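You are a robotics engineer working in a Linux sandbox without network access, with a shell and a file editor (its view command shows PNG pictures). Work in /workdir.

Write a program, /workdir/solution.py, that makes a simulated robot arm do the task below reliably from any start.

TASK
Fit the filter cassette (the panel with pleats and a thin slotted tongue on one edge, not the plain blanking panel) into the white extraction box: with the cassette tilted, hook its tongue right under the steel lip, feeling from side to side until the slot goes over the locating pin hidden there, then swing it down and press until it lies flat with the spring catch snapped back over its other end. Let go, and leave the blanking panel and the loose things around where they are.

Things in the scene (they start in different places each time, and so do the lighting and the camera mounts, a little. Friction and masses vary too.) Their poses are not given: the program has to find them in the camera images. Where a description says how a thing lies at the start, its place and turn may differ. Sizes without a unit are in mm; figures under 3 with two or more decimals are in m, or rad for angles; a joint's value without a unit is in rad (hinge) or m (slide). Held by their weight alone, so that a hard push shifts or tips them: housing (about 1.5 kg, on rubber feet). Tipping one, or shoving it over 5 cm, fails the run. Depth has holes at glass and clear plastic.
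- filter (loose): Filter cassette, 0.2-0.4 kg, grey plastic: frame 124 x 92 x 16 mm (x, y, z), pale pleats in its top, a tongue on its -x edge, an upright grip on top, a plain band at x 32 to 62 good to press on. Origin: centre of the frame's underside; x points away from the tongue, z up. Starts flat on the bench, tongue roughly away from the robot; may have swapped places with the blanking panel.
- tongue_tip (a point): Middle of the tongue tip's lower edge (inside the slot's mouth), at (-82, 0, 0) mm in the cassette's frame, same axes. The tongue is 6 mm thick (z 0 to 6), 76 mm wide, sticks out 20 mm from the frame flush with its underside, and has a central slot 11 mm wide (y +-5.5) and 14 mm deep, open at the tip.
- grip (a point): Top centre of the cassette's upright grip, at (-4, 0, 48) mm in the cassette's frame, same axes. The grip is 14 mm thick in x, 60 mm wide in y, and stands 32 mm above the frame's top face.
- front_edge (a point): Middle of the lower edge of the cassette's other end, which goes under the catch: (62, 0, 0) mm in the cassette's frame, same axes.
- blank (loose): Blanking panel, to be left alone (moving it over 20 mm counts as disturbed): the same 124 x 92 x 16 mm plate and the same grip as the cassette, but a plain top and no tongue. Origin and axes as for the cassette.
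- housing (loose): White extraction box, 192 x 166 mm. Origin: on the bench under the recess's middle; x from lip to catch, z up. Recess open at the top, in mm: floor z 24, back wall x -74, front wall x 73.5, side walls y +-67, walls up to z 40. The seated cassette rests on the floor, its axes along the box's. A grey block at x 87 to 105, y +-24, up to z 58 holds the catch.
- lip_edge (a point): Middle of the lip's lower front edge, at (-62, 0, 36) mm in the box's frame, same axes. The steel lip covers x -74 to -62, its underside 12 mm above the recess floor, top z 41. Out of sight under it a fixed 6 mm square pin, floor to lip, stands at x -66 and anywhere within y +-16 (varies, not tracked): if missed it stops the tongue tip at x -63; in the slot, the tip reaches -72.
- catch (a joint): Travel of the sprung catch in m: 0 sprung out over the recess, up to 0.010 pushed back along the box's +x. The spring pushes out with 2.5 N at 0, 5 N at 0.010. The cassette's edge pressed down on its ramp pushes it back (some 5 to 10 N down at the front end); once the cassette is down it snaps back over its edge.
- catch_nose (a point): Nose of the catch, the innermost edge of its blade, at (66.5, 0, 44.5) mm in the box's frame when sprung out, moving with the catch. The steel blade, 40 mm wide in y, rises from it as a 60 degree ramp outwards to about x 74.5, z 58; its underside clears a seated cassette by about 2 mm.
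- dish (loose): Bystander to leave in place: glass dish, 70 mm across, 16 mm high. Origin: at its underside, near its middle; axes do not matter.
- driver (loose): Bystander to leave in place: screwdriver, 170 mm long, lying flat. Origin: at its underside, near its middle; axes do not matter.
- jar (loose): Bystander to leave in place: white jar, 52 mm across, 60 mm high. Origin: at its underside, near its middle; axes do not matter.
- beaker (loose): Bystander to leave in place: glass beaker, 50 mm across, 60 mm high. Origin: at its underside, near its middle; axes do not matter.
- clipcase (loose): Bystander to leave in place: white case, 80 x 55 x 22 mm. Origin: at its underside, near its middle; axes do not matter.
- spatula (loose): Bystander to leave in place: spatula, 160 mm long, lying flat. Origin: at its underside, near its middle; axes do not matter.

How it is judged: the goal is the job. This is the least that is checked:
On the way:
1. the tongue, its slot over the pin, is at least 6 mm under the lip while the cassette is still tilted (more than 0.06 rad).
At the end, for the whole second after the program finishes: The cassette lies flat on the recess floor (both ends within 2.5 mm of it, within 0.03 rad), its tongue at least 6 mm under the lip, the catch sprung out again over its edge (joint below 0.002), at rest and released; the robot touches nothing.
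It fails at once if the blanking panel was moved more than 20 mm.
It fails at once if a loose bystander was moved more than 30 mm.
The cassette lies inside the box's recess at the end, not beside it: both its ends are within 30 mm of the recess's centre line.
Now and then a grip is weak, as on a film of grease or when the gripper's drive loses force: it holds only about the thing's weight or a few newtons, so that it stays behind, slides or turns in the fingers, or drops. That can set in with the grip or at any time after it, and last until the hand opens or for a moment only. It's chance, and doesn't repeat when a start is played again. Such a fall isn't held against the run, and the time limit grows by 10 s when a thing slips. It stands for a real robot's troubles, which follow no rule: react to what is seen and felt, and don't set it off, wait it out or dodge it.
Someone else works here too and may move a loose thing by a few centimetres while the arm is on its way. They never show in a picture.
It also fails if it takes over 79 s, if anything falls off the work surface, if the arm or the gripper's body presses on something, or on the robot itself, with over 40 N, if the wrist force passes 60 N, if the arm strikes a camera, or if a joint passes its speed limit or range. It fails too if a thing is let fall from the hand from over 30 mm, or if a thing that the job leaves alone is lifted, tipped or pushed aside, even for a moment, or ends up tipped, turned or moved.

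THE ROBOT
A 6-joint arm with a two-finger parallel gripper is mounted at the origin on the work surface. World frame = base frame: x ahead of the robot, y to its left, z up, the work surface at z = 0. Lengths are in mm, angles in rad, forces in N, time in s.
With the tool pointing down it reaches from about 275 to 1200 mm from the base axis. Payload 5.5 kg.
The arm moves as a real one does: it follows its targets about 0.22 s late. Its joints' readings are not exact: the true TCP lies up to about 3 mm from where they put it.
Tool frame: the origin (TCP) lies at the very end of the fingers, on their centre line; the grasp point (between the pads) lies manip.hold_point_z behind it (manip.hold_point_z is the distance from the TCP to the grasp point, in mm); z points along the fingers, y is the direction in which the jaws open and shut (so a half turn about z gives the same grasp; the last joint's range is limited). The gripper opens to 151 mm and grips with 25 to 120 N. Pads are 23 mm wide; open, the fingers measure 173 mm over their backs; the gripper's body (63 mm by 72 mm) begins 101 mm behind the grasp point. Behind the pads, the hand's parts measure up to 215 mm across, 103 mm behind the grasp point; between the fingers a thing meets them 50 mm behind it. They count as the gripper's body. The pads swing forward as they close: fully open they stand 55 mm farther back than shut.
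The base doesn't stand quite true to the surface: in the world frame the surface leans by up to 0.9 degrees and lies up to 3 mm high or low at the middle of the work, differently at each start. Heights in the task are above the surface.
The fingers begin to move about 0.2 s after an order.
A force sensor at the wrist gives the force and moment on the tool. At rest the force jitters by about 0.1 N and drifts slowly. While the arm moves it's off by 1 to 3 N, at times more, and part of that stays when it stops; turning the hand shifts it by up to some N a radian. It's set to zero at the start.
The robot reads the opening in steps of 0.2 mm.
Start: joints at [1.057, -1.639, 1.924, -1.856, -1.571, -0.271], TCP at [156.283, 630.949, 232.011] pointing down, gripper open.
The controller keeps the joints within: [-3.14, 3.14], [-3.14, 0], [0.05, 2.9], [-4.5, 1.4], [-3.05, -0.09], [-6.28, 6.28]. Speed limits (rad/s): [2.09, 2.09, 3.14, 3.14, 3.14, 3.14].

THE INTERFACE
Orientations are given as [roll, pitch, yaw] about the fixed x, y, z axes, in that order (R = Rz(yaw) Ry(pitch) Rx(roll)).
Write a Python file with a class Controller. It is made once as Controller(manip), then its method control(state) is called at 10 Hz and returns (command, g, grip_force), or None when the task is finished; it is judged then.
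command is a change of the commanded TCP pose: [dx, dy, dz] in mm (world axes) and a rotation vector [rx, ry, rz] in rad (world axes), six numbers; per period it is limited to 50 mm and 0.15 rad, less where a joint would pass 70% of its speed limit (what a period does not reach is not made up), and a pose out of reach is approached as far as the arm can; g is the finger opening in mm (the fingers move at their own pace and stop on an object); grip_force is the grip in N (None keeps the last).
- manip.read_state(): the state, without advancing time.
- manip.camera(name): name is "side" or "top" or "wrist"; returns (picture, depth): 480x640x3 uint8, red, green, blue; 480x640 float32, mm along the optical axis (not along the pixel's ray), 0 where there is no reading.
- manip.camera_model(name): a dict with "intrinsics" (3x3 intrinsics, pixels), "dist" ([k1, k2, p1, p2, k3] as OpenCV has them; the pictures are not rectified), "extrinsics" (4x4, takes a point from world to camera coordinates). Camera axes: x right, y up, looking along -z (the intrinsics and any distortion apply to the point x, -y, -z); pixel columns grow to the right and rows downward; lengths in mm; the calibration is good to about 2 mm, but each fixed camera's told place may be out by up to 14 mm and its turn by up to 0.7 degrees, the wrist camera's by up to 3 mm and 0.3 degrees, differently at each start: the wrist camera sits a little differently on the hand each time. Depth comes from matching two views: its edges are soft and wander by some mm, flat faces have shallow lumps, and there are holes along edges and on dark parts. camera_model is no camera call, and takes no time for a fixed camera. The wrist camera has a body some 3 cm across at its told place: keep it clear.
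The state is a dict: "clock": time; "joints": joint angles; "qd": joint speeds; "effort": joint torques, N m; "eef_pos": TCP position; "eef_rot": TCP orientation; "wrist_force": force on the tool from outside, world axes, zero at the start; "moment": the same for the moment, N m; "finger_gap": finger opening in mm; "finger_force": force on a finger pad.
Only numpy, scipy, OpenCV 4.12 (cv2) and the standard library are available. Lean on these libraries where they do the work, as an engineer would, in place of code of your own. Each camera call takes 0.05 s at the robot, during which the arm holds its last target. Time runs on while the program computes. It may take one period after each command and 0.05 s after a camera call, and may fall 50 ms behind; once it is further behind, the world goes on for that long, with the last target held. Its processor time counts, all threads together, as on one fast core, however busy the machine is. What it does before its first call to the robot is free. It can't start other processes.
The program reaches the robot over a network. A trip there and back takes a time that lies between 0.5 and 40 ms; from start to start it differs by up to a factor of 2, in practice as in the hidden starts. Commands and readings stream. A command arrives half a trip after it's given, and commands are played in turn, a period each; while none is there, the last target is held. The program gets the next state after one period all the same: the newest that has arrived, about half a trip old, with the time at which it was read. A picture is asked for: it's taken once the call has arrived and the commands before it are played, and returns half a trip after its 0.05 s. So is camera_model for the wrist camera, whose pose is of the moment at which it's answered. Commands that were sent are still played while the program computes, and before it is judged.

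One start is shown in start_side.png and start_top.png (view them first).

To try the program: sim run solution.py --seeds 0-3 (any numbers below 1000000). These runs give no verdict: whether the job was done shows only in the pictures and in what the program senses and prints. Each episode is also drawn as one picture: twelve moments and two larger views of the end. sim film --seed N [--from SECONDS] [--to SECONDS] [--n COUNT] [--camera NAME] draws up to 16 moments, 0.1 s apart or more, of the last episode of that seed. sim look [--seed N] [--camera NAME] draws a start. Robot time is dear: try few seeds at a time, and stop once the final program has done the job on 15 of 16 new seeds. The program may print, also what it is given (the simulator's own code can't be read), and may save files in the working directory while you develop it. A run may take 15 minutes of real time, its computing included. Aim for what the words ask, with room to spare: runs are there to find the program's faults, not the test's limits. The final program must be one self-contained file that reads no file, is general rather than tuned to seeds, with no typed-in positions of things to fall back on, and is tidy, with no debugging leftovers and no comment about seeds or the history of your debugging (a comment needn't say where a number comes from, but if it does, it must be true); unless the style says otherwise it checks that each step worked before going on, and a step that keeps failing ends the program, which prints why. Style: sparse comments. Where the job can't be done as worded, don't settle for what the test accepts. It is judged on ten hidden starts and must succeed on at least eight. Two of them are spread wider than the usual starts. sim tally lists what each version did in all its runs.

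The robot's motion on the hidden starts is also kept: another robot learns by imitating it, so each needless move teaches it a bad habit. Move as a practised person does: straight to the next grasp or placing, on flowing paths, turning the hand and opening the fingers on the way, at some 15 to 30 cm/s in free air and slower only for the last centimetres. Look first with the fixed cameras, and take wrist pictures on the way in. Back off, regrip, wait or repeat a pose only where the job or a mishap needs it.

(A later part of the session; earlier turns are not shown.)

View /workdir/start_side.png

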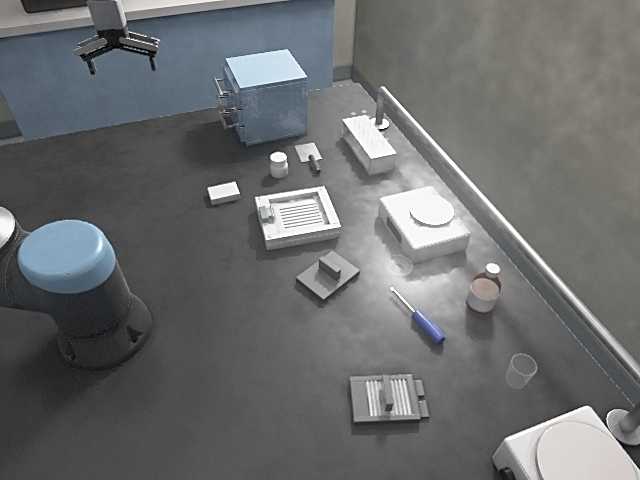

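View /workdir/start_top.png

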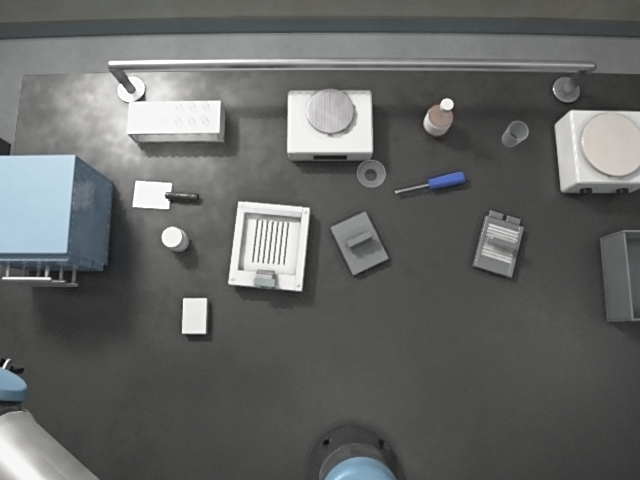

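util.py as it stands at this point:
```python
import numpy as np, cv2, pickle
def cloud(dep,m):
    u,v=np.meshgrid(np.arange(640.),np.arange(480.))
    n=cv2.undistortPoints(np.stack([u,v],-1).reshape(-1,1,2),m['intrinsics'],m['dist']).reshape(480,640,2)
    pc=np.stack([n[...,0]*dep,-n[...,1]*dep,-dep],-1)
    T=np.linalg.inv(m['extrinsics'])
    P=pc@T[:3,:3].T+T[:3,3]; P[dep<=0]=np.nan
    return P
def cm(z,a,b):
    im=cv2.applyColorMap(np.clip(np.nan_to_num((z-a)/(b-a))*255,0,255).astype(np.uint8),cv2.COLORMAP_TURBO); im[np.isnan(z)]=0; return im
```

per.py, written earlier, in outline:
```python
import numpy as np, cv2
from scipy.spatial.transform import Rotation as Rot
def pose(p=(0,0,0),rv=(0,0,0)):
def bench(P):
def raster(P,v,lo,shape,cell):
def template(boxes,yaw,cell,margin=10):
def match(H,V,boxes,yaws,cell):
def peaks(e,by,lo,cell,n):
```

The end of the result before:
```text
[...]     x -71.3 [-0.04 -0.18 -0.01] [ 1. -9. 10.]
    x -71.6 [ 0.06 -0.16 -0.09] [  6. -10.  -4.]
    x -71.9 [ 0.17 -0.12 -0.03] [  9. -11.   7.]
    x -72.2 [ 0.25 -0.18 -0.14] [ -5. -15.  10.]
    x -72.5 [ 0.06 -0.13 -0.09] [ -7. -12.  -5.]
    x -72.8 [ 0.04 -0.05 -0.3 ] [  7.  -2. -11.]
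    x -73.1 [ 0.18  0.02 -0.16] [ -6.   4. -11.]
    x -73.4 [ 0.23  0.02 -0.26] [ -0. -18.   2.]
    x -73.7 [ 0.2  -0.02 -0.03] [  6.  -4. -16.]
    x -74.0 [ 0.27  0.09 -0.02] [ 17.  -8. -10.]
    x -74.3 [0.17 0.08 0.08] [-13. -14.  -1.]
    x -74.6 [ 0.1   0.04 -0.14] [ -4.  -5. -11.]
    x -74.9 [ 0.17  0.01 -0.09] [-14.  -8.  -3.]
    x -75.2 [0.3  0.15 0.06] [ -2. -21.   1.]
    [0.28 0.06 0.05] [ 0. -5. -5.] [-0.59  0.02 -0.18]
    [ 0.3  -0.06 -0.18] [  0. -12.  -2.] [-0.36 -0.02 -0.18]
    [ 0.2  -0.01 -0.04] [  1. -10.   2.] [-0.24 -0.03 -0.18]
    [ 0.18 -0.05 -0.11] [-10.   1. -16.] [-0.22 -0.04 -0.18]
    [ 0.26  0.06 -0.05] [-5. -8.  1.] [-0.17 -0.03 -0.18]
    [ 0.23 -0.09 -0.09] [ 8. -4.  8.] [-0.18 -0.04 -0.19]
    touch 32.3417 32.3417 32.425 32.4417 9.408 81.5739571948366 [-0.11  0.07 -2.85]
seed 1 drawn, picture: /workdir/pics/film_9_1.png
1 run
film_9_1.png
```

```bash
cd /workdir; cat > show1.py <<'E'
from util import *
import sys
log,pics=pickle.load(open(sys.argv[1],'rb'))
sel=[p for p in pics if p[0] in('box','cas','cas3','lift','hover','touch')]
r=[np.hstack([p[1][0][...,::-1],cm(cloud(p[1][1],p[2])[...,2],-10,120)]) for p in sel]
cv2.imwrite('t.png',np.vstack(r[:3]));cv2.imwrite('u.png',np.vstack(r[3:]))
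E
python3 show1.py data/p1.pkl; cp data/p1.pkl data/p1_blank.pkl
```

View /workdir/t.png

View /workdir/u.png

View /workdir/pics/film_9_1.png

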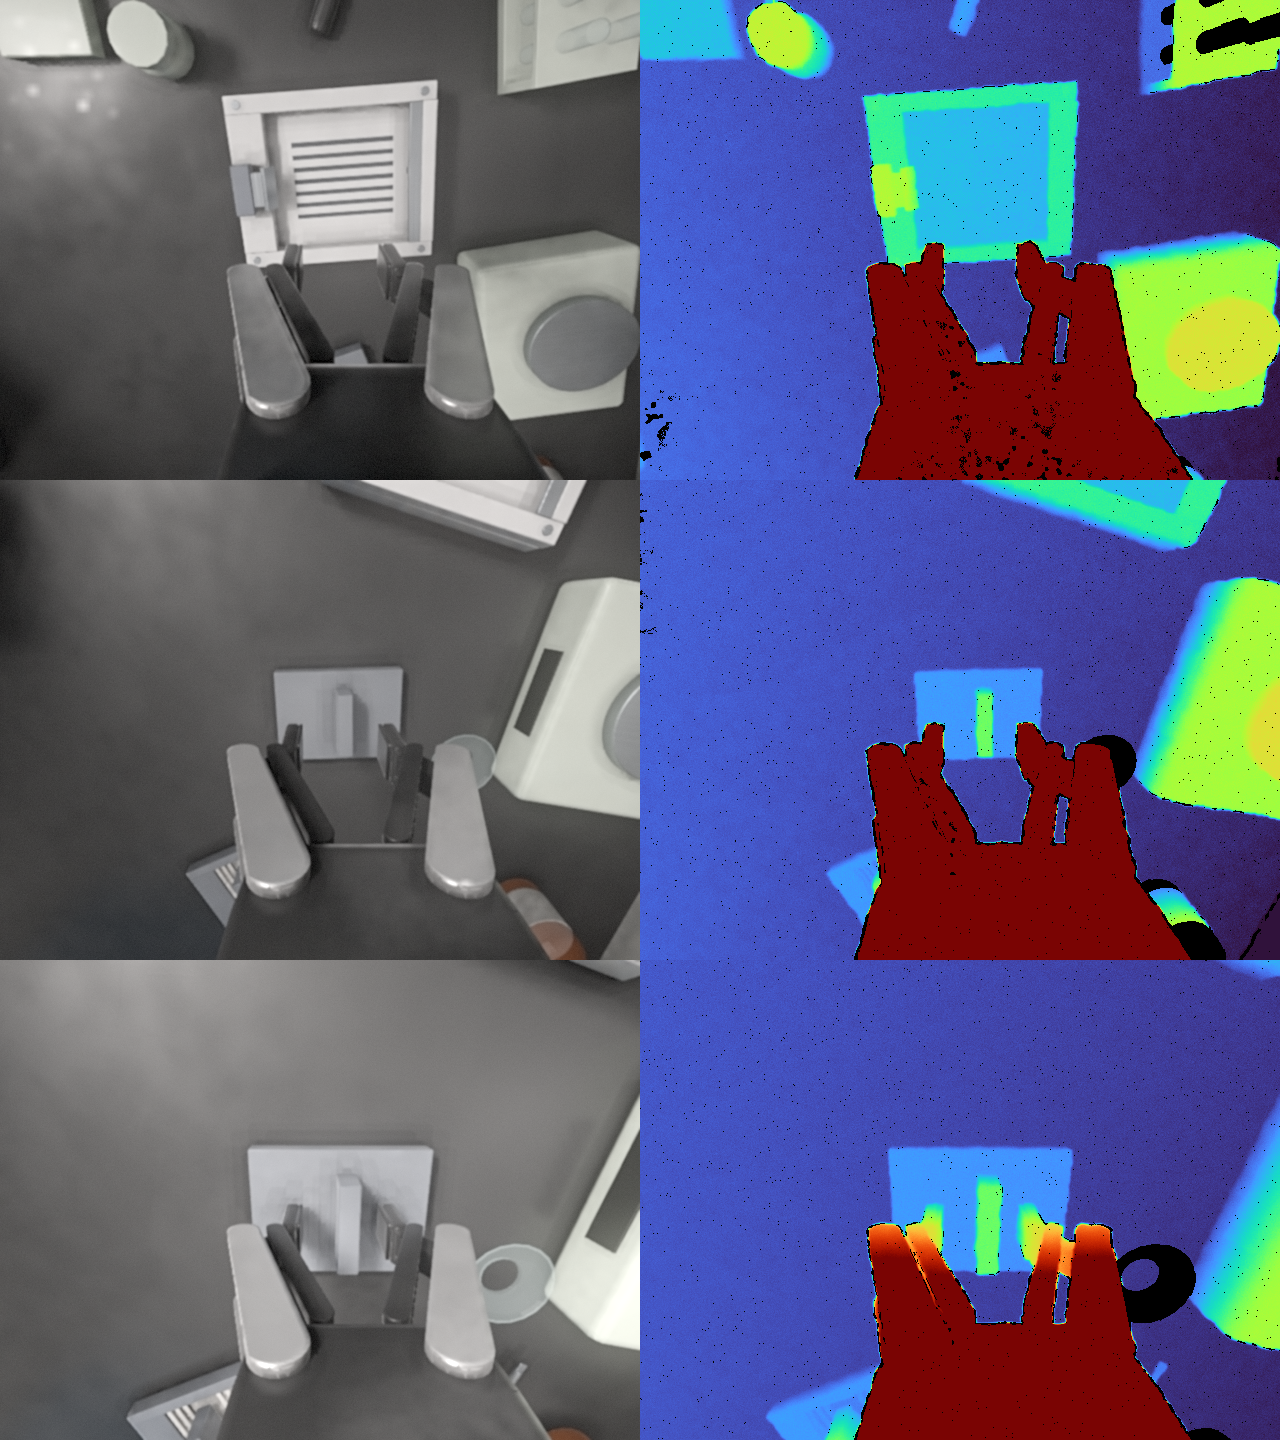

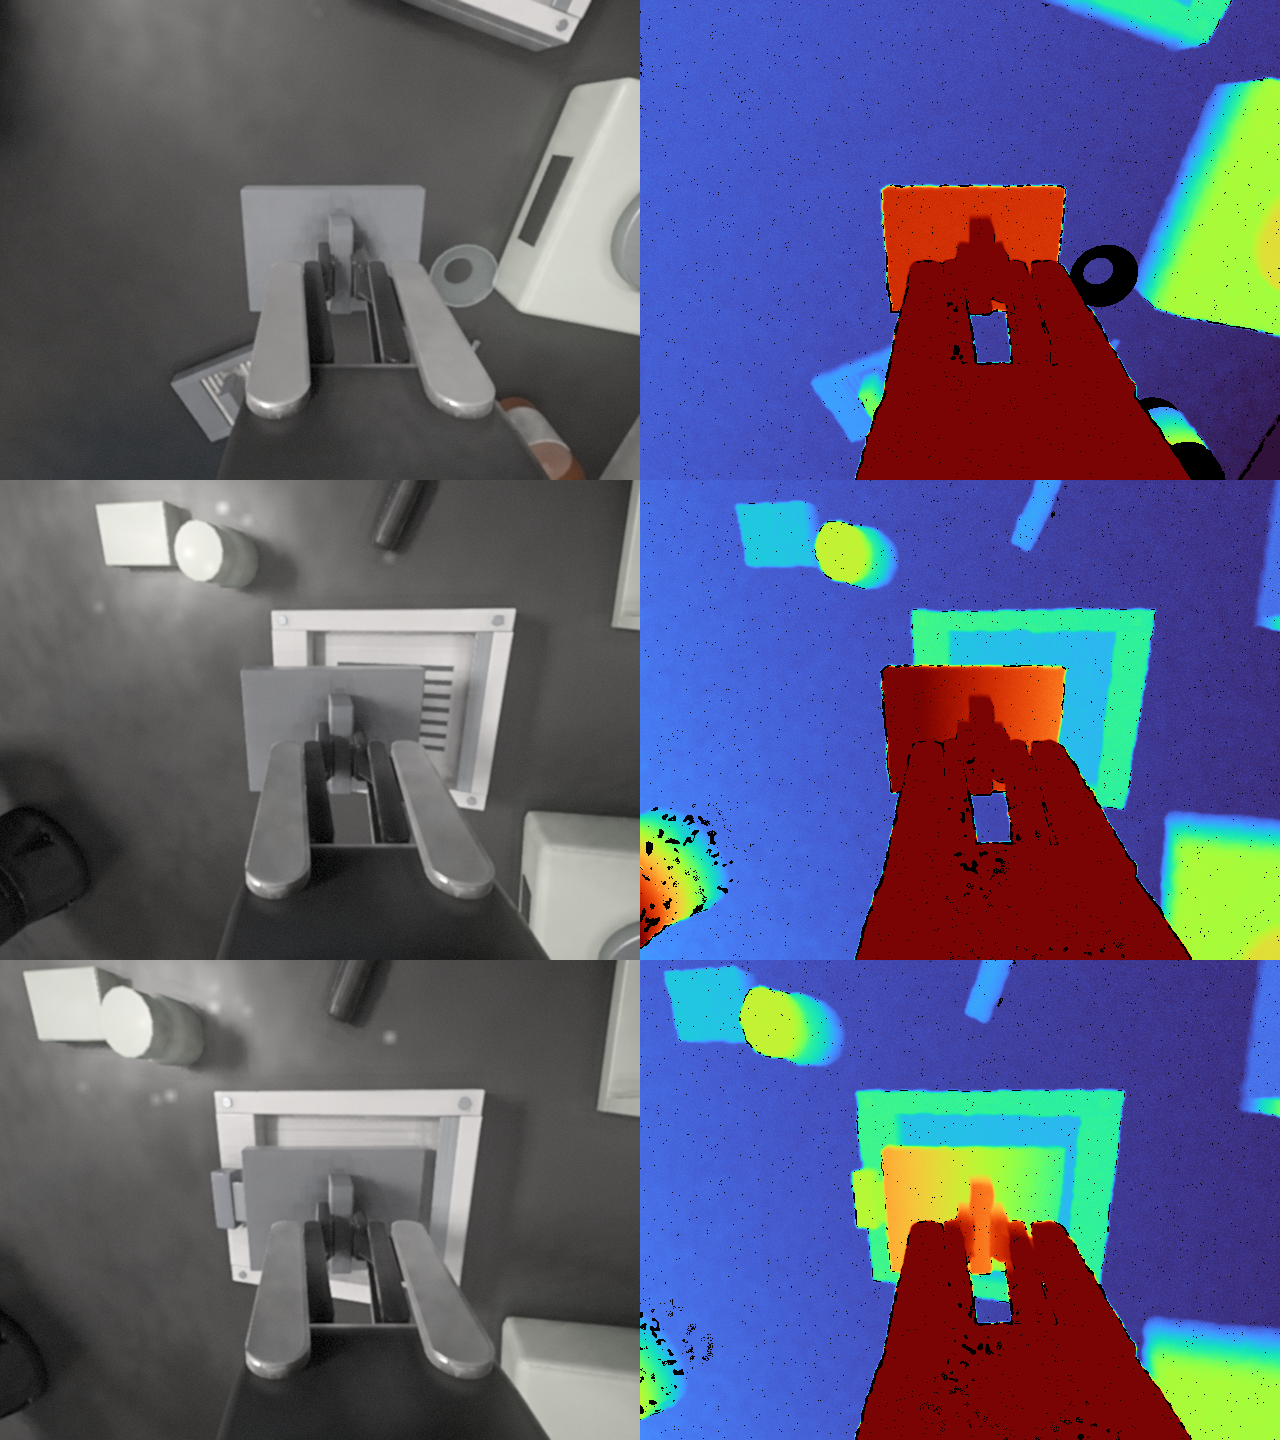

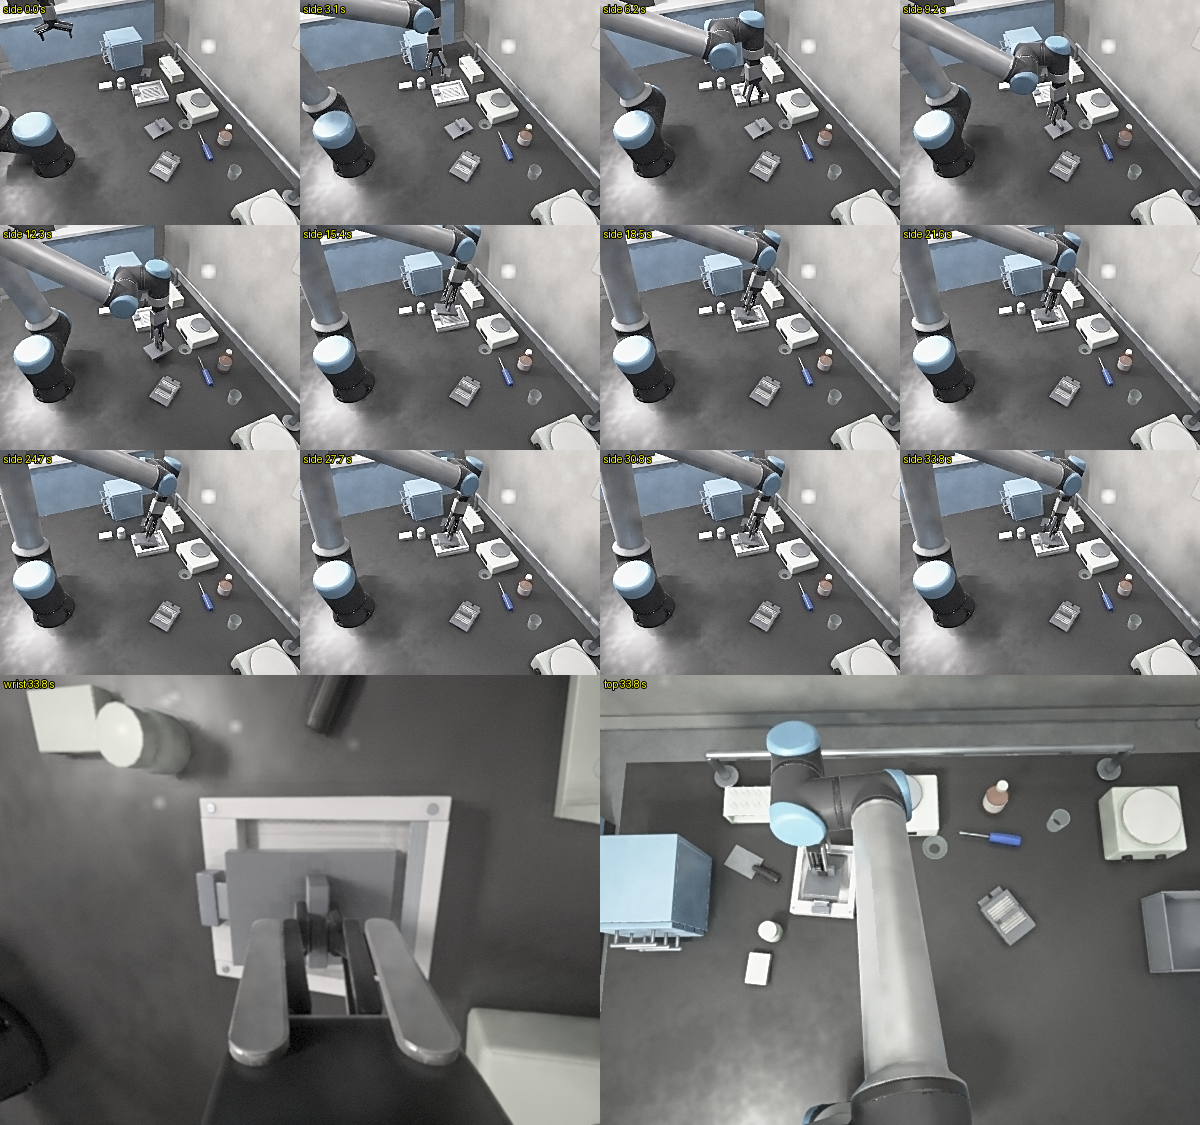

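```bash
cd /workdir; cat > an1.py <<'E'
from util import *;from per import *
np.set_printoptions(precision=2,suppress=True,linewidth=200)
log,pics=pickle.load(open('data/p1_blank.pkl','rb'))
def tcp(st):
    T=np.eye(4);T[:3,:3]=Rot.from_euler('xyz',st['eef_rot']).as_matrix();T[:3,3]=st['eef_pos'];return T
for p in pics:
    if p[0] not in('top','t','s'):
        X=np.linalg.inv(tcp(p[5]))@np.linalg.inv(p[2]['extrinsics']);print(p[0],X[:3,3],Rot.from_matrix(X[:3,:3]).as_rotvec()*57.3,p[5]['wrist_force'],p[5]['moment']*1000)
X=np.linalg.inv(tcp(pics[0][5]))@np.linalg.inv(pics[0][2]['extrinsics'])
ims=[]
for tag in('box','hover','touch'):
    p=[p for p in pics if p[0]==tag][0]
    P=cloud(p[1][1],p[2]).reshape(-1,3);k=np.isfinite(P[:,2])&(P[:,2]<75);P=P[k];c=bench(P[::10]);print(c)
    h=P[:,2]-P[:,:2]@c[:2]-c[2];B=pose((590,260,0),(0,0,3.027));Q=(P-B[:3,3])@B[:3,:3]
    H,V=raster(Q,h,np.array([-120,-100]),(240,200),1);H[V==0]=np.nan
    ims.append(cv2.resize(cm(H,-5,65),None,fx=3,fy=3,interpolation=0))
    if tag=='box':
        for nm,r in(('x@y40',np.nanmean(H[:,135:155],1)),('x@y0',np.nanmean(H[:,90:110],1))):print(nm,[(i-120,round(float(v),1)) for i,v in enumerate(r) if abs(i-120)>50])
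        print([(i-100,round(float(v),1)) for i,v in enumerate(np.nanmean(H[100:140],0)) if abs(i-100)>55])
cv2.imwrite('t.png',np.hstack(ims))
cv2.imwrite('u.png',np.vstack([np.hstack([p[1][0][...,::-1],cm(cloud(p[1][1],p[2])[...,2],-10,120)]) for p in [pics[3],pics[6],pics[7]]]))
for st,c,g in log:
    if 10<st['clock']<12.3 or 21.3<st['clock']<22.8 or st['clock']<3.6: print(round(st['clock'],2),st['eef_pos'],c[:3,3],st['finger_gap'].__round__(1),round(st['finger_force'],1),st['wrist_force'],st['moment']*1000)
E
python3 an1.py
```

View /workdir/t.png

View /workdir/u.png

```text
start [  84.73  -15.78 -222.76] [117.41 117.35  18.96] [-0.06  0.05 -0.04] [ 4.38 -6.35 -6.33]
mv [  86.12  -18.03 -223.12] [117.39 117.37  18.96] [ 1.56 -1.18 -0.58] [-207.47 -258.73    7.27]
mv [  86.13  -17.94 -223.1 ] [117.39 117.37  18.96] [ 1.32 -0.05  0.38] [-178.66 -250.34   -2.56]
mv [  85.86  -17.47 -223.04] [117.39 117.36  18.96] [ 0.37 -0.73 -0.34] [-177.73 -222.28    4.88]
box [  84.74  -15.78 -222.76] [117.41 117.35  18.96] [ 0.03  0.17 -0.09] [ 7.29  1.8  -7.71]
mv [  85.49  -15.62 -222.86] [117.34 117.42  18.97] [-0.19 -0.28 -0.  ] [-48.69   6.53   6.5 ]
mv [  85.99  -15.38 -222.9 ] [117.3  117.47  18.98] [ 0.42 -0.7   0.32] [-142.89   17.27   -3.75]
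mv [  84.74  -15.78 -222.75] [117.41 117.35  18.96] [ 0.45 -0.2  -0.27] [-133.73   11.7    -0.19]
cas [  84.73  -15.78 -222.75] [117.41 117.35  18.96] [ 0.18  0.23 -0.01] [21.25 -3.79 -0.74]
cas2 [  84.74  -15.78 -222.76] [117.4  117.35  18.96] [0.15 0.29 0.1 ] [ 16.1  -17.79  -6.33]
cas3 [  84.73  -15.78 -222.76] [117.4  117.35  18.96] [0.27 0.11 0.06] [ 13.82 -13.76 -10.57]
held [  84.73  -15.78 -222.76] [117.4  117.35  18.96] [-0.93  1.23 13.07] [377.5  603.11 -12.4 ]
lift [  84.74  -15.78 -222.75] [117.4  117.35  18.96] [ 0.11  0.06 -2.68] [22.52  4.6  -4.74]
mv [  84.73  -15.78 -222.75] [117.4  117.35  18.96] [ 0.81  1.2  -2.65] [ 241.56 -627.36  -21.71]
mv [  84.73  -15.77 -222.76] [117.4  117.35  18.96] [ 0.88  0.51 -2.71] [  165.37 -1105.46   -62.34]
hover [  84.73  -15.78 -222.76] [117.4  117.35  18.96] [-0.01 -0.05 -2.97] [ -129.83 -1354.58     5.62]
hover2 [  84.73  -15.78 -222.76] [117.41 117.35  18.96] [ 0.22  0.17 -2.86] [ -131.93 -1344.91     0.18]
touch [  84.73  -15.78 -222.76] [117.4  117.35  18.96] [-0.11  0.07 -2.85] [ -146.94 -1348.46     1.01]
[-0.02  0.    8.37]
x@y40 [(-120, -0.1), (-119, 0.1), (-118, 0.1), (-117, 0.2), (-116, -0.1), (-115, -0.2), (-114, 0.0), (-113, -0.1), (-112, -0.2), (-111, -0.1), (-110, 0.1), (-109, 0.0), (-108, 0.1), (-107, 0.0), (-106, -0.2), (-105, -0.3), (-104, 0.1), (-103, 1.0), (-102, 1.8), (-101, 4.4), (-100, 6.3), (-99, 8.9), (-98, 11.0), (-97, 12.9), (-96, nan), (-95, nan), (-94, 21.7), (-93, 22.4), (-92, 27.6), (-91, 30.8), (-90, 33.5), (-89, nan), (-88, 37.4), (-87, 39.8), (-86, 40.9), (-85, 41.5), (-84, 41.4), (-83, 41.4), (-82, 41.5), (-81, 41.7), (-80, 41.6), (-79, 41.4), (-78, 41.4), (-77, 41.9), (-76, 41.3), (-75, 41.2), (-74, 41.3), (-73, 41.2), (-72, 41.5), (-71, 41.3), (-70, 41.1), (-69, 41.2), (-68, 41.1), (-67, 41.3), (-66, 38.5), (-65, 33.3), (-64, 30.6), (-63, 25.5), (-62, 24.3), (-61, 24.5), (-60, 24.7), (-59, 24.5), (-58, 24.5), (-57, 24.5), (-56, 24.5), (-55, 24.1), (-54, 24.4), (-53, 24.8), (-52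, 24.8), (-51, 24.7), (51, 24.5), (52, 24.4), (53, 24.7), (54, 24.6), (55, 24.3), (56, 24.3), (57, 24.3), (58, 25.8), (59, 24.2), (60, 24.2), (61, 23.8), (62, 24.2), (63, 24.1), (64, 25.0), (65, 24.4), (66, 24.2), (67, 24.1), (68, 24.4), (69, 24.7), (70, 25.5), (71, 31.3), (72, 38.1), (73, 40.4), (74, 40.2), (75, 40.3), (76, 40.6), (77, 40.4), (78, 40.7), (79, 40.2), (80, 40.3), (81, 40.2), (82, 40.0), (83, 40.1), (84, 40.3), (85, 40.2), (86, 40.3), (87, 40.1), (88, 40.3), (89, 40.3), (90, 40.0), (91, 40.3), (92, 40.3), (93, 40.2), (94, 40.2), (95, 40.2), (96, 40.1), (97, 40.6), (98, 40.4), (99, 40.1), (100, 40.0), (101, 40.0), (102, 39.3), (103, 37.4), (104, 35.5), (105, 32.4), (106, 28.5), (107, 26.7), (108, nan), (109, nan), (110, nan), (111, 12.8), (112, 11.5), (113, 7.5), (114, 5.9), (115, 2.6), (116, 1.7), (117, 0.5), (118, 0.4), (119, -0.1)]
x@y0 [(-120, 0.2), (-119, -0.1), (-118, -0.0), (-117, 0.2), (-116, -0.0), (-115, 0.1), (-114, 0.0), (-113, 0.1), (-112, -0.3), (-111, -0.3), (-110, -0.1), (-109, -0.1), (-108, -0.1), (-107, 0.1), (-106, 0.0), (-105, -0.1), (-104, 0.1), (-103, 0.5), (-102, 1.8), (-101, 3.3), (-100, 6.0), (-99, 7.1), (-98, 10.1), (-97, 13.5), (-96, 15.3), (-95, 19.3), (-94, 23.5), (-93, 21.3), (-92, 24.3), (-91, 28.8), (-90, 32.0), (-89, 34.0), (-88, 35.1), (-87, 38.5), (-86, 40.3), (-85, 40.9), (-84, 41.0), (-83, 41.5), (-82, 41.2), (-81, 41.3), (-80, 41.2), (-79, 41.2), (-78, 41.3), (-77, 41.4), (-76, 41.3), (-75, 41.4), (-74, 41.2), (-73, 41.5), (-72, 41.3), (-71, 41.4), (-70, 41.3), (-69, 41.2), (-68, 41.1), (-67, 41.1), (-66, 41.5), (-65, 38.3), (-64, 32.4), (-63, 24.5), (-62, 24.2), (-61, 24.3), (-60, 24.1), (-59, 24.2), (-58, 24.4), (-57, 24.5), (-56, 24.1), (-55, 24.5), (-54, 24.3), (-53, 24.5), (-52, 24.5), (-51, 24.3), (51, 24.6), (52, 24.5), (53, 24.1), (54, 24.4), (55, 24.4), (56, 24.4), (57, 24.5), (58, 24.3), (59, 24.3), (60, 24.2), (61, 24.4), (62, 24.4), (63, 24.3), (64, 24.6), (65, 30.9), (66, 43.0), (67, 49.3), (68, 51.6),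 (69, 53.0), (70, 55.2), (71, 57.0), (72, 57.8), (73, 58.0), (74, 57.4), (75, 57.1), (76, 56.7), (77, 56.4), (78, 56.3), (79, 56.2), (80, 56.2), (81, 56.2), (82, 56.4), (83, 56.2), (84, 56.7), (85, 57.4), (86, 57.9), (87, 58.4), (88, 58.4), (89, 58.4), (90, 58.4), (91, 58.4), (92, 58.2), (93, 58.6), (94, 58.4), (95, 58.7), (96, 58.5), (97, 58.4), (98, 58.4), (99, 58.4), (100, 57.9), (101, 56.8), (102, 53.2), (103, 51.5), (104, 48.5), (105, 44.9), (106, 42.7), (107, 37.9), (108, 34.7), (109, 33.6), (110, nan), (111, 25.8), (112, 22.8), (113, 20.0), (114, 17.0), (115, 12.3), (116, 11.5), (117, 6.2), (118, 3.7), (119, 2.8)]
[(-100, -0.4), (-99, -0.2), (-98, -0.1), (-97, -0.4), (-96, -0.3), (-95, -0.1), (-94, -0.4), (-93, -0.1), (-92, -0.2), (-91, -0.2), (-90, -0.1), (-89, -0.1), (-88, 0.1), (-87, 1.1), (-86, 3.7), (-85, 8.5), (-84, 12.3), (-83, 21.5), (-82, 30.0), (-81, 36.8), (-80, 38.8), (-79, 40.1), (-78, 40.2), (-77, 40.3), (-76, 40.2), (-75, 40.3), (-74, 40.3), (-73, 40.1), (-72, 40.1), (-71, 40.2), (-70, 40.1), (-69, 40.1), (-68, 40.2), (-67, 39.9), (-66, 36.5), (-65, 28.9), (-64, 24.8), (-63, 24.3), (-62, 24.2), (-61, 24.2), (-60, 24.2), (-59, 23.9), (-58, 24.1), (-57, 24.1), (-56, 24.3), (56, 24.5), (57, 24.4), (58, 24.6), (59, 24.7), (60, 24.3), (61, 24.4), (62, 24.2), (63, 24.2), (64, 24.4), (65, 24.4), (66, 24.3), (67, 24.5), (68, 28.2), (69, 33.6), (70, 38.9), (71, 40.1), (72, 40.2), (73, 40.4), (74, 40.3), (75, 40.3), (76, 40.2), (77, 40.4), (78, 40.3), (79, 40.4), (80, 40.2), (81, 40.1), (82, 39.8), (83, 39.0), (84, 37.5), (85, 35.2), (86, 34.7), (87, 31.9), (88, 29.4), (89, 27.7), (90, nan), (91, nan), (92, 22.5), (93, 20.1), (94, 17.8), (95, 13.8), (96, 12.3), (97, 11.4), (98, 7.9), (99, 7.5)]
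[-0.02 -0.   10.06]
[-0.02 -0.    9.85]
0.0 [156.28 630.95 232.01] [158.26 629.06 231.63] 150.7 0.0 [0. 0. 0.] [10.99  7.33  4.14]
0.81 [156.34 630.93 232.01] [163.97 623.59 230.55] 150.7 0.0 [-0.07  0.11  0.07] [28.61  5.33 -2.87]
0.91 [156.87 630.41 231.91] [173.09 614.86 228.83] 150.7 0.0 [-0.38  0.67 -0.09] [72.83 62.74  1.9 ]
1.01 [159.13 628.27 231.5 ] [185.3  603.17 226.52] 143.6 0.0 [-0.81  0.37  0.35] [84.43 95.88  0.61]
1.11 [164.05 623.62 230.58] [200.27 588.84 223.69] 130.8 0.0 [-1.06  0.85 -0.19] [89.09 91.49 -4.69]
1.21 [172.05 616.11 229.12] [217.68 572.18 220.39] 114.2 0.0 [-0.53  0.83 -0.53] [ 89.09 112.45   9.83]
1.31 [183.03 605.71 227.  ] [237.2 553.5 216.7] 94.8 0.0 [-0.98  0.9   0.89] [ 80.27 114.93  11.99]
1.41 [196.92 592.77 224.52] [258.5  533.1  212.67] 76.6 0.0 [ 0.1   0.91 -0.26] [92.12 70.24 11.84]
1.51 [213.33 577.37 221.49] [281.27 511.31 208.37] 60.5 0.0 [-0.58  0.76  0.13] [80.25 79.35  0.82]
1.61 [231.96 559.86 218.02] [305.17 488.43 203.85] 50.1 0.0 [-1.18  2.27 -0.85] [63.89 69.04 -0.86]
1.71 [252.49 540.51 214.17] [329.88 464.77 199.17] 49.9 0.0 [-0.97  0.05 -0.52] [54.63 56.02  3.1 ]
1.81 [274.57 519.68 210.02] [355.09 440.65 194.4 ] 49.9 0.0 [-0.71  1.31  0.96] [45.78 36.23  4.44]
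1.91 [297.89 497.63 205.62] [380.45 416.37 189.61] 49.9 0.0 [0.31 0.97 0.91] [42.22 41.79 28.51]
2.11 [339.7  457.08 197.5 ] [405.65 392.24 184.84] 49.9 0.0 [-0.31  0.21 -0.29] [-43.94 -37.33   4.73]
2.21 [355.52 441.73 194.54] [430.37 368.58 180.16] 49.9 0.0 [-0.15  2.04 -0.27] [122.33 149.28  -9.72]
2.31 [375.57 422.83 190.78] [454.27 345.7  175.64] 49.9 0.0 [0.44 0.69 0.86] [79.98 85.03 -5.22]
2.41 [398.31 401.45 186.5 ] [477.04 323.91 171.34] 49.9 0.0 [ 0.01 -0.33  0.63] [41.27 38.25 -4.74]
2.61 [439.16 361.82 178.61] [498.34 303.52 167.31] 49.9 0.0 [ 0.14 -0.    0.84] [-55.52 -56.25  -1.24]
2.71 [453.98 347.33 175.84] [517.86 284.84 163.61] 49.9 0.0 [-0.44 -0.4   0.54] [107.17 122.47   5.46]
2.81 [471.85 330.36 172.52] [535.27 268.17 160.32] 49.9 0.0 [-0.52  0.15  0.99] [43.27 39.88 -2.01]
2.91 [491.11 312.04 168.9 ] [550.24 253.84 157.49] 49.9 0.0 [-0.12 -0.27 -0.16] [ 12.6  -21.82   8.23]
3.11 [523.44 280.52 162.66] [562.45 242.16 155.18] 49.9 0.0 [ 0.75 -0.88 -0.3 ] [-66.43 -54.2  -16.48]
3.21 [534.14 269.96 160.62] [571.57 233.42 153.45] 49.9 0.0 [ 0.54  0.08 -1.16] [43.84 24.34 -2.36]
3.31 [545.82 258.72 158.46] [577.28 227.96 152.37] 49.9 0.0 [-0.12  0.62 -0.25] [-23.97  -7.16  -4.68]
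3.41 [556.98 247.96 156.34] [579.26 226.07 152.  ] 49.9 0.0 [ 0.96 -0.46  0.16] [-53.91 -72.6   -3.43]
3.51 [566.22 238.96 154.58] [579.26 226.07 152.  ] 49.9 0.0 [-0.12 -0.29  0.1 ] [-72.28 -96.87  20.2 ]
10.05 [535.88  -9.18  21.7 ] [535.92  -9.19  21.31] 49.9 0.0 [0.28 0.29 0.17] [25.06 -6.15  0.9 ]
10.15 [535.9   -9.18  21.47] [535.92  -9.19  21.31] 49.9 0.0 [0.22 0.19 0.16] [ 15.59  -1.75 -12.58]
10.35 [535.91  -9.19  21.34] [535.92  -9.19  21.31] 49.9 0.0 [0.16 0.08 0.12] [ 16.9  -10.45   4.44]
10.45 [535.92  -9.19  21.33] [535.92  -9.19  21.31] 49.9 0.0 [0.27 0.25 0.14] [ 12.74  -9.35 -13.04]
10.55 [535.92  -9.19  21.31] [535.92  -9.19  21.31] 39.7 0.0 [0.36 0.19 0.01] [ 11.01 -13.92 -16.5 ]
10.65 [535.91  -9.19  21.31] [535.92  -9.19  21.31] 23.6 0.0 [0.25 0.19 0.13] [14.83 -9.34  6.62]
10.75 [536.63  -9.42  21.97] [535.92  -9.19  21.31] 9.8 81.0 [-5.31  2.89 24.85] [ 853.77 2363.68  -31.91]
10.85 [536.85  -9.48  22.14] [535.92  -9.19  21.31] 9.6 82.9 [-1.12  1.22 13.05] [376.4  628.    -5.63]
10.95 [536.84  -9.48  22.13] [535.92  -9.19  21.31] 9.6 82.9 [-1.01  1.25 13.09] [379.84 618.61 -14.84]
11.05 [536.84  -9.48  22.12] [535.92  -9.19  21.31] 9.6 82.9 [-1.03  1.25 13.04] [385.01 628.02 -21.76]
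11.15 [536.85  -9.5   22.13] [535.92  -9.19  21.31] 9.6 82.9 [-1.03  1.22 12.98] [373.17 617.57 -10.38]
11.25 [536.85  -9.48  22.13] [535.92  -9.19  21.31] 9.6 82.9 [-1.    1.19 13.05] [386.77 603.92  -7.12]
11.35 [536.84  -9.47  22.13] [535.92  -9.19  21.31] 9.6 82.9 [-0.94  1.17 12.96] [379.66 604.53 -16.19]
11.45 [536.85  -9.48  22.14] [535.92  -9.19  23.83] 9.6 82.9 [-0.97  1.19 13.06] [385.72 617.08 -13.99]
11.7 [536.84  -9.48  22.15] [535.92  -9.19  30.67] 9.6 82.6 [ 0.02  0.75 10.65] [238.27 198.68  12.59]
11.8 [536.27  -9.32  22.36] [535.92  -9.19  40.75] 9.4 81.5 [ 0.35  0.16 -2.33] [-33.54 -16.03   4.74]
11.9 [535.55  -9.06  24.5 ] [535.92  -9.19  52.99] 9.4 81.5 [ 0.01  0.45 -3.06] [23.2  13.42  1.1 ]
12.0 [535.53  -9.06  30.06] [535.92  -9.19  66.31] 9.4 81.5 [ 0.69 -0.31 -3.75] [29.85 -5.2   0.41]
12.1 [535.63  -9.09  38.55] [535.92  -9.19  79.63] 9.4 81.5 [ 0.93  0.76 -4.18] [ 10.23 -15.45 -11.05]
12.2 [535.76  -9.14  49.31] [535.92  -9.19  91.87] 9.4 81.5 [ 0.06  0.64 -2.53] [ 28.66  -0.41 -10.12]
21.34 [572.83 261.92  65.51] [572.99 261.96  64.66] 9.4 81.6 [ 0.15  0.09 -2.85] [ -144.18 -1355.99     4.85]
21.44 [572.83 261.92  65.22] [572.99 261.96  64.36] 9.4 81.6 [ 0.13 -0.01 -2.74] [ -149.94 -1362.      -3.54]
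21.54 [572.83 261.92  64.92] [572.99 261.96  64.06] 9.4 81.6 [ 0.16  0.12 -2.73] [ -132.1  -1349.84    -0.74]
21.64 [572.83 261.93  64.62] [572.99 261.96  63.76] 9.4 81.6 [ 0.33  0.14 -2.14] [ -133.74 -1280.48    18.03]
21.74 [572.88 261.93  64.37] [572.99 261.96  63.46] 9.4 81.8 [ 0.2  -0.03 -1.11] [ -152.54 -1147.54    -0.9 ]
21.84 [572.94 261.94  64.14] [572.99 261.96  63.16] 9.4 81.9 [0.46 0.1  0.07] [ -144.15 -1004.52    18.04]
21.94 [573.04 261.94  63.91] [572.99 261.96  62.86] 9.4 82.1 [ 0.6  -0.1   1.17] [-153.56 -858.27   24.61]
22.04 [573.11 261.95  63.7 ] [572.99 261.96  62.86] 9.4 82.3 [ 0.79 -0.09  2.32] [-159.75 -680.44   34.4 ]
22.14 [573.18 261.96  63.47] [572.99 261.96  62.86] 9.4 82.5 [ 1.02 -0.07  3.47] [-191.67 -545.46   55.57]
22.24 [573.25 261.96  63.31] [572.99 261.96  62.86] 9.4 82.6 [ 1.15 -0.26  4.5 ] [-199.82 -439.61   56.46]
22.34 [573.31 261.96  63.26] [572.99 261.96  62.86] 9.4 82.7 [ 1.11 -0.28  4.97] [-190.88 -355.73   56.33]
22.44 [573.33 261.95  63.22] [572.99 261.96  62.86] 9.4 82.7 [ 1.16 -0.3   5.14] [-196.73 -344.28   61.15]
22.54 [573.32 261.97  63.2 ] [572.99 261.96  63.51] 9.4 82.7 [ 1.07 -0.22  5.24] [-198.15 -306.33   76.67]
22.64 [573.34 261.96  63.22] [572.99 261.96  64.71] 9.4 82.7 [ 1.12 -0.33  5.06] [-203.12 -384.41   58.23]
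22.74 [573.31 261.95  63.34] [572.99 261.96  65.36] 9.4 82.7 [ 1.38 -0.4   3.56] [-200.4  -682.34   48.06]
/workdir/an1.py:18: RuntimeWarning: Mean of empty slice
  for nm,r in(('x@y40',np.nanmean(H[:,135:155],1)),('x@y0',np.nanmean(H[:,90:110],1))):print(nm,[(i-120,round(float(v),1)) for i,v in enumerate(r) if abs(i-120)>50])
/workdir/an1.py:19: RuntimeWarning: Mean of empty slice
  print([(i-100,round(float(v),1)) for i,v in enumerate(np.nanmean(H[100:140],0)) if abs(i-100)>55])
```

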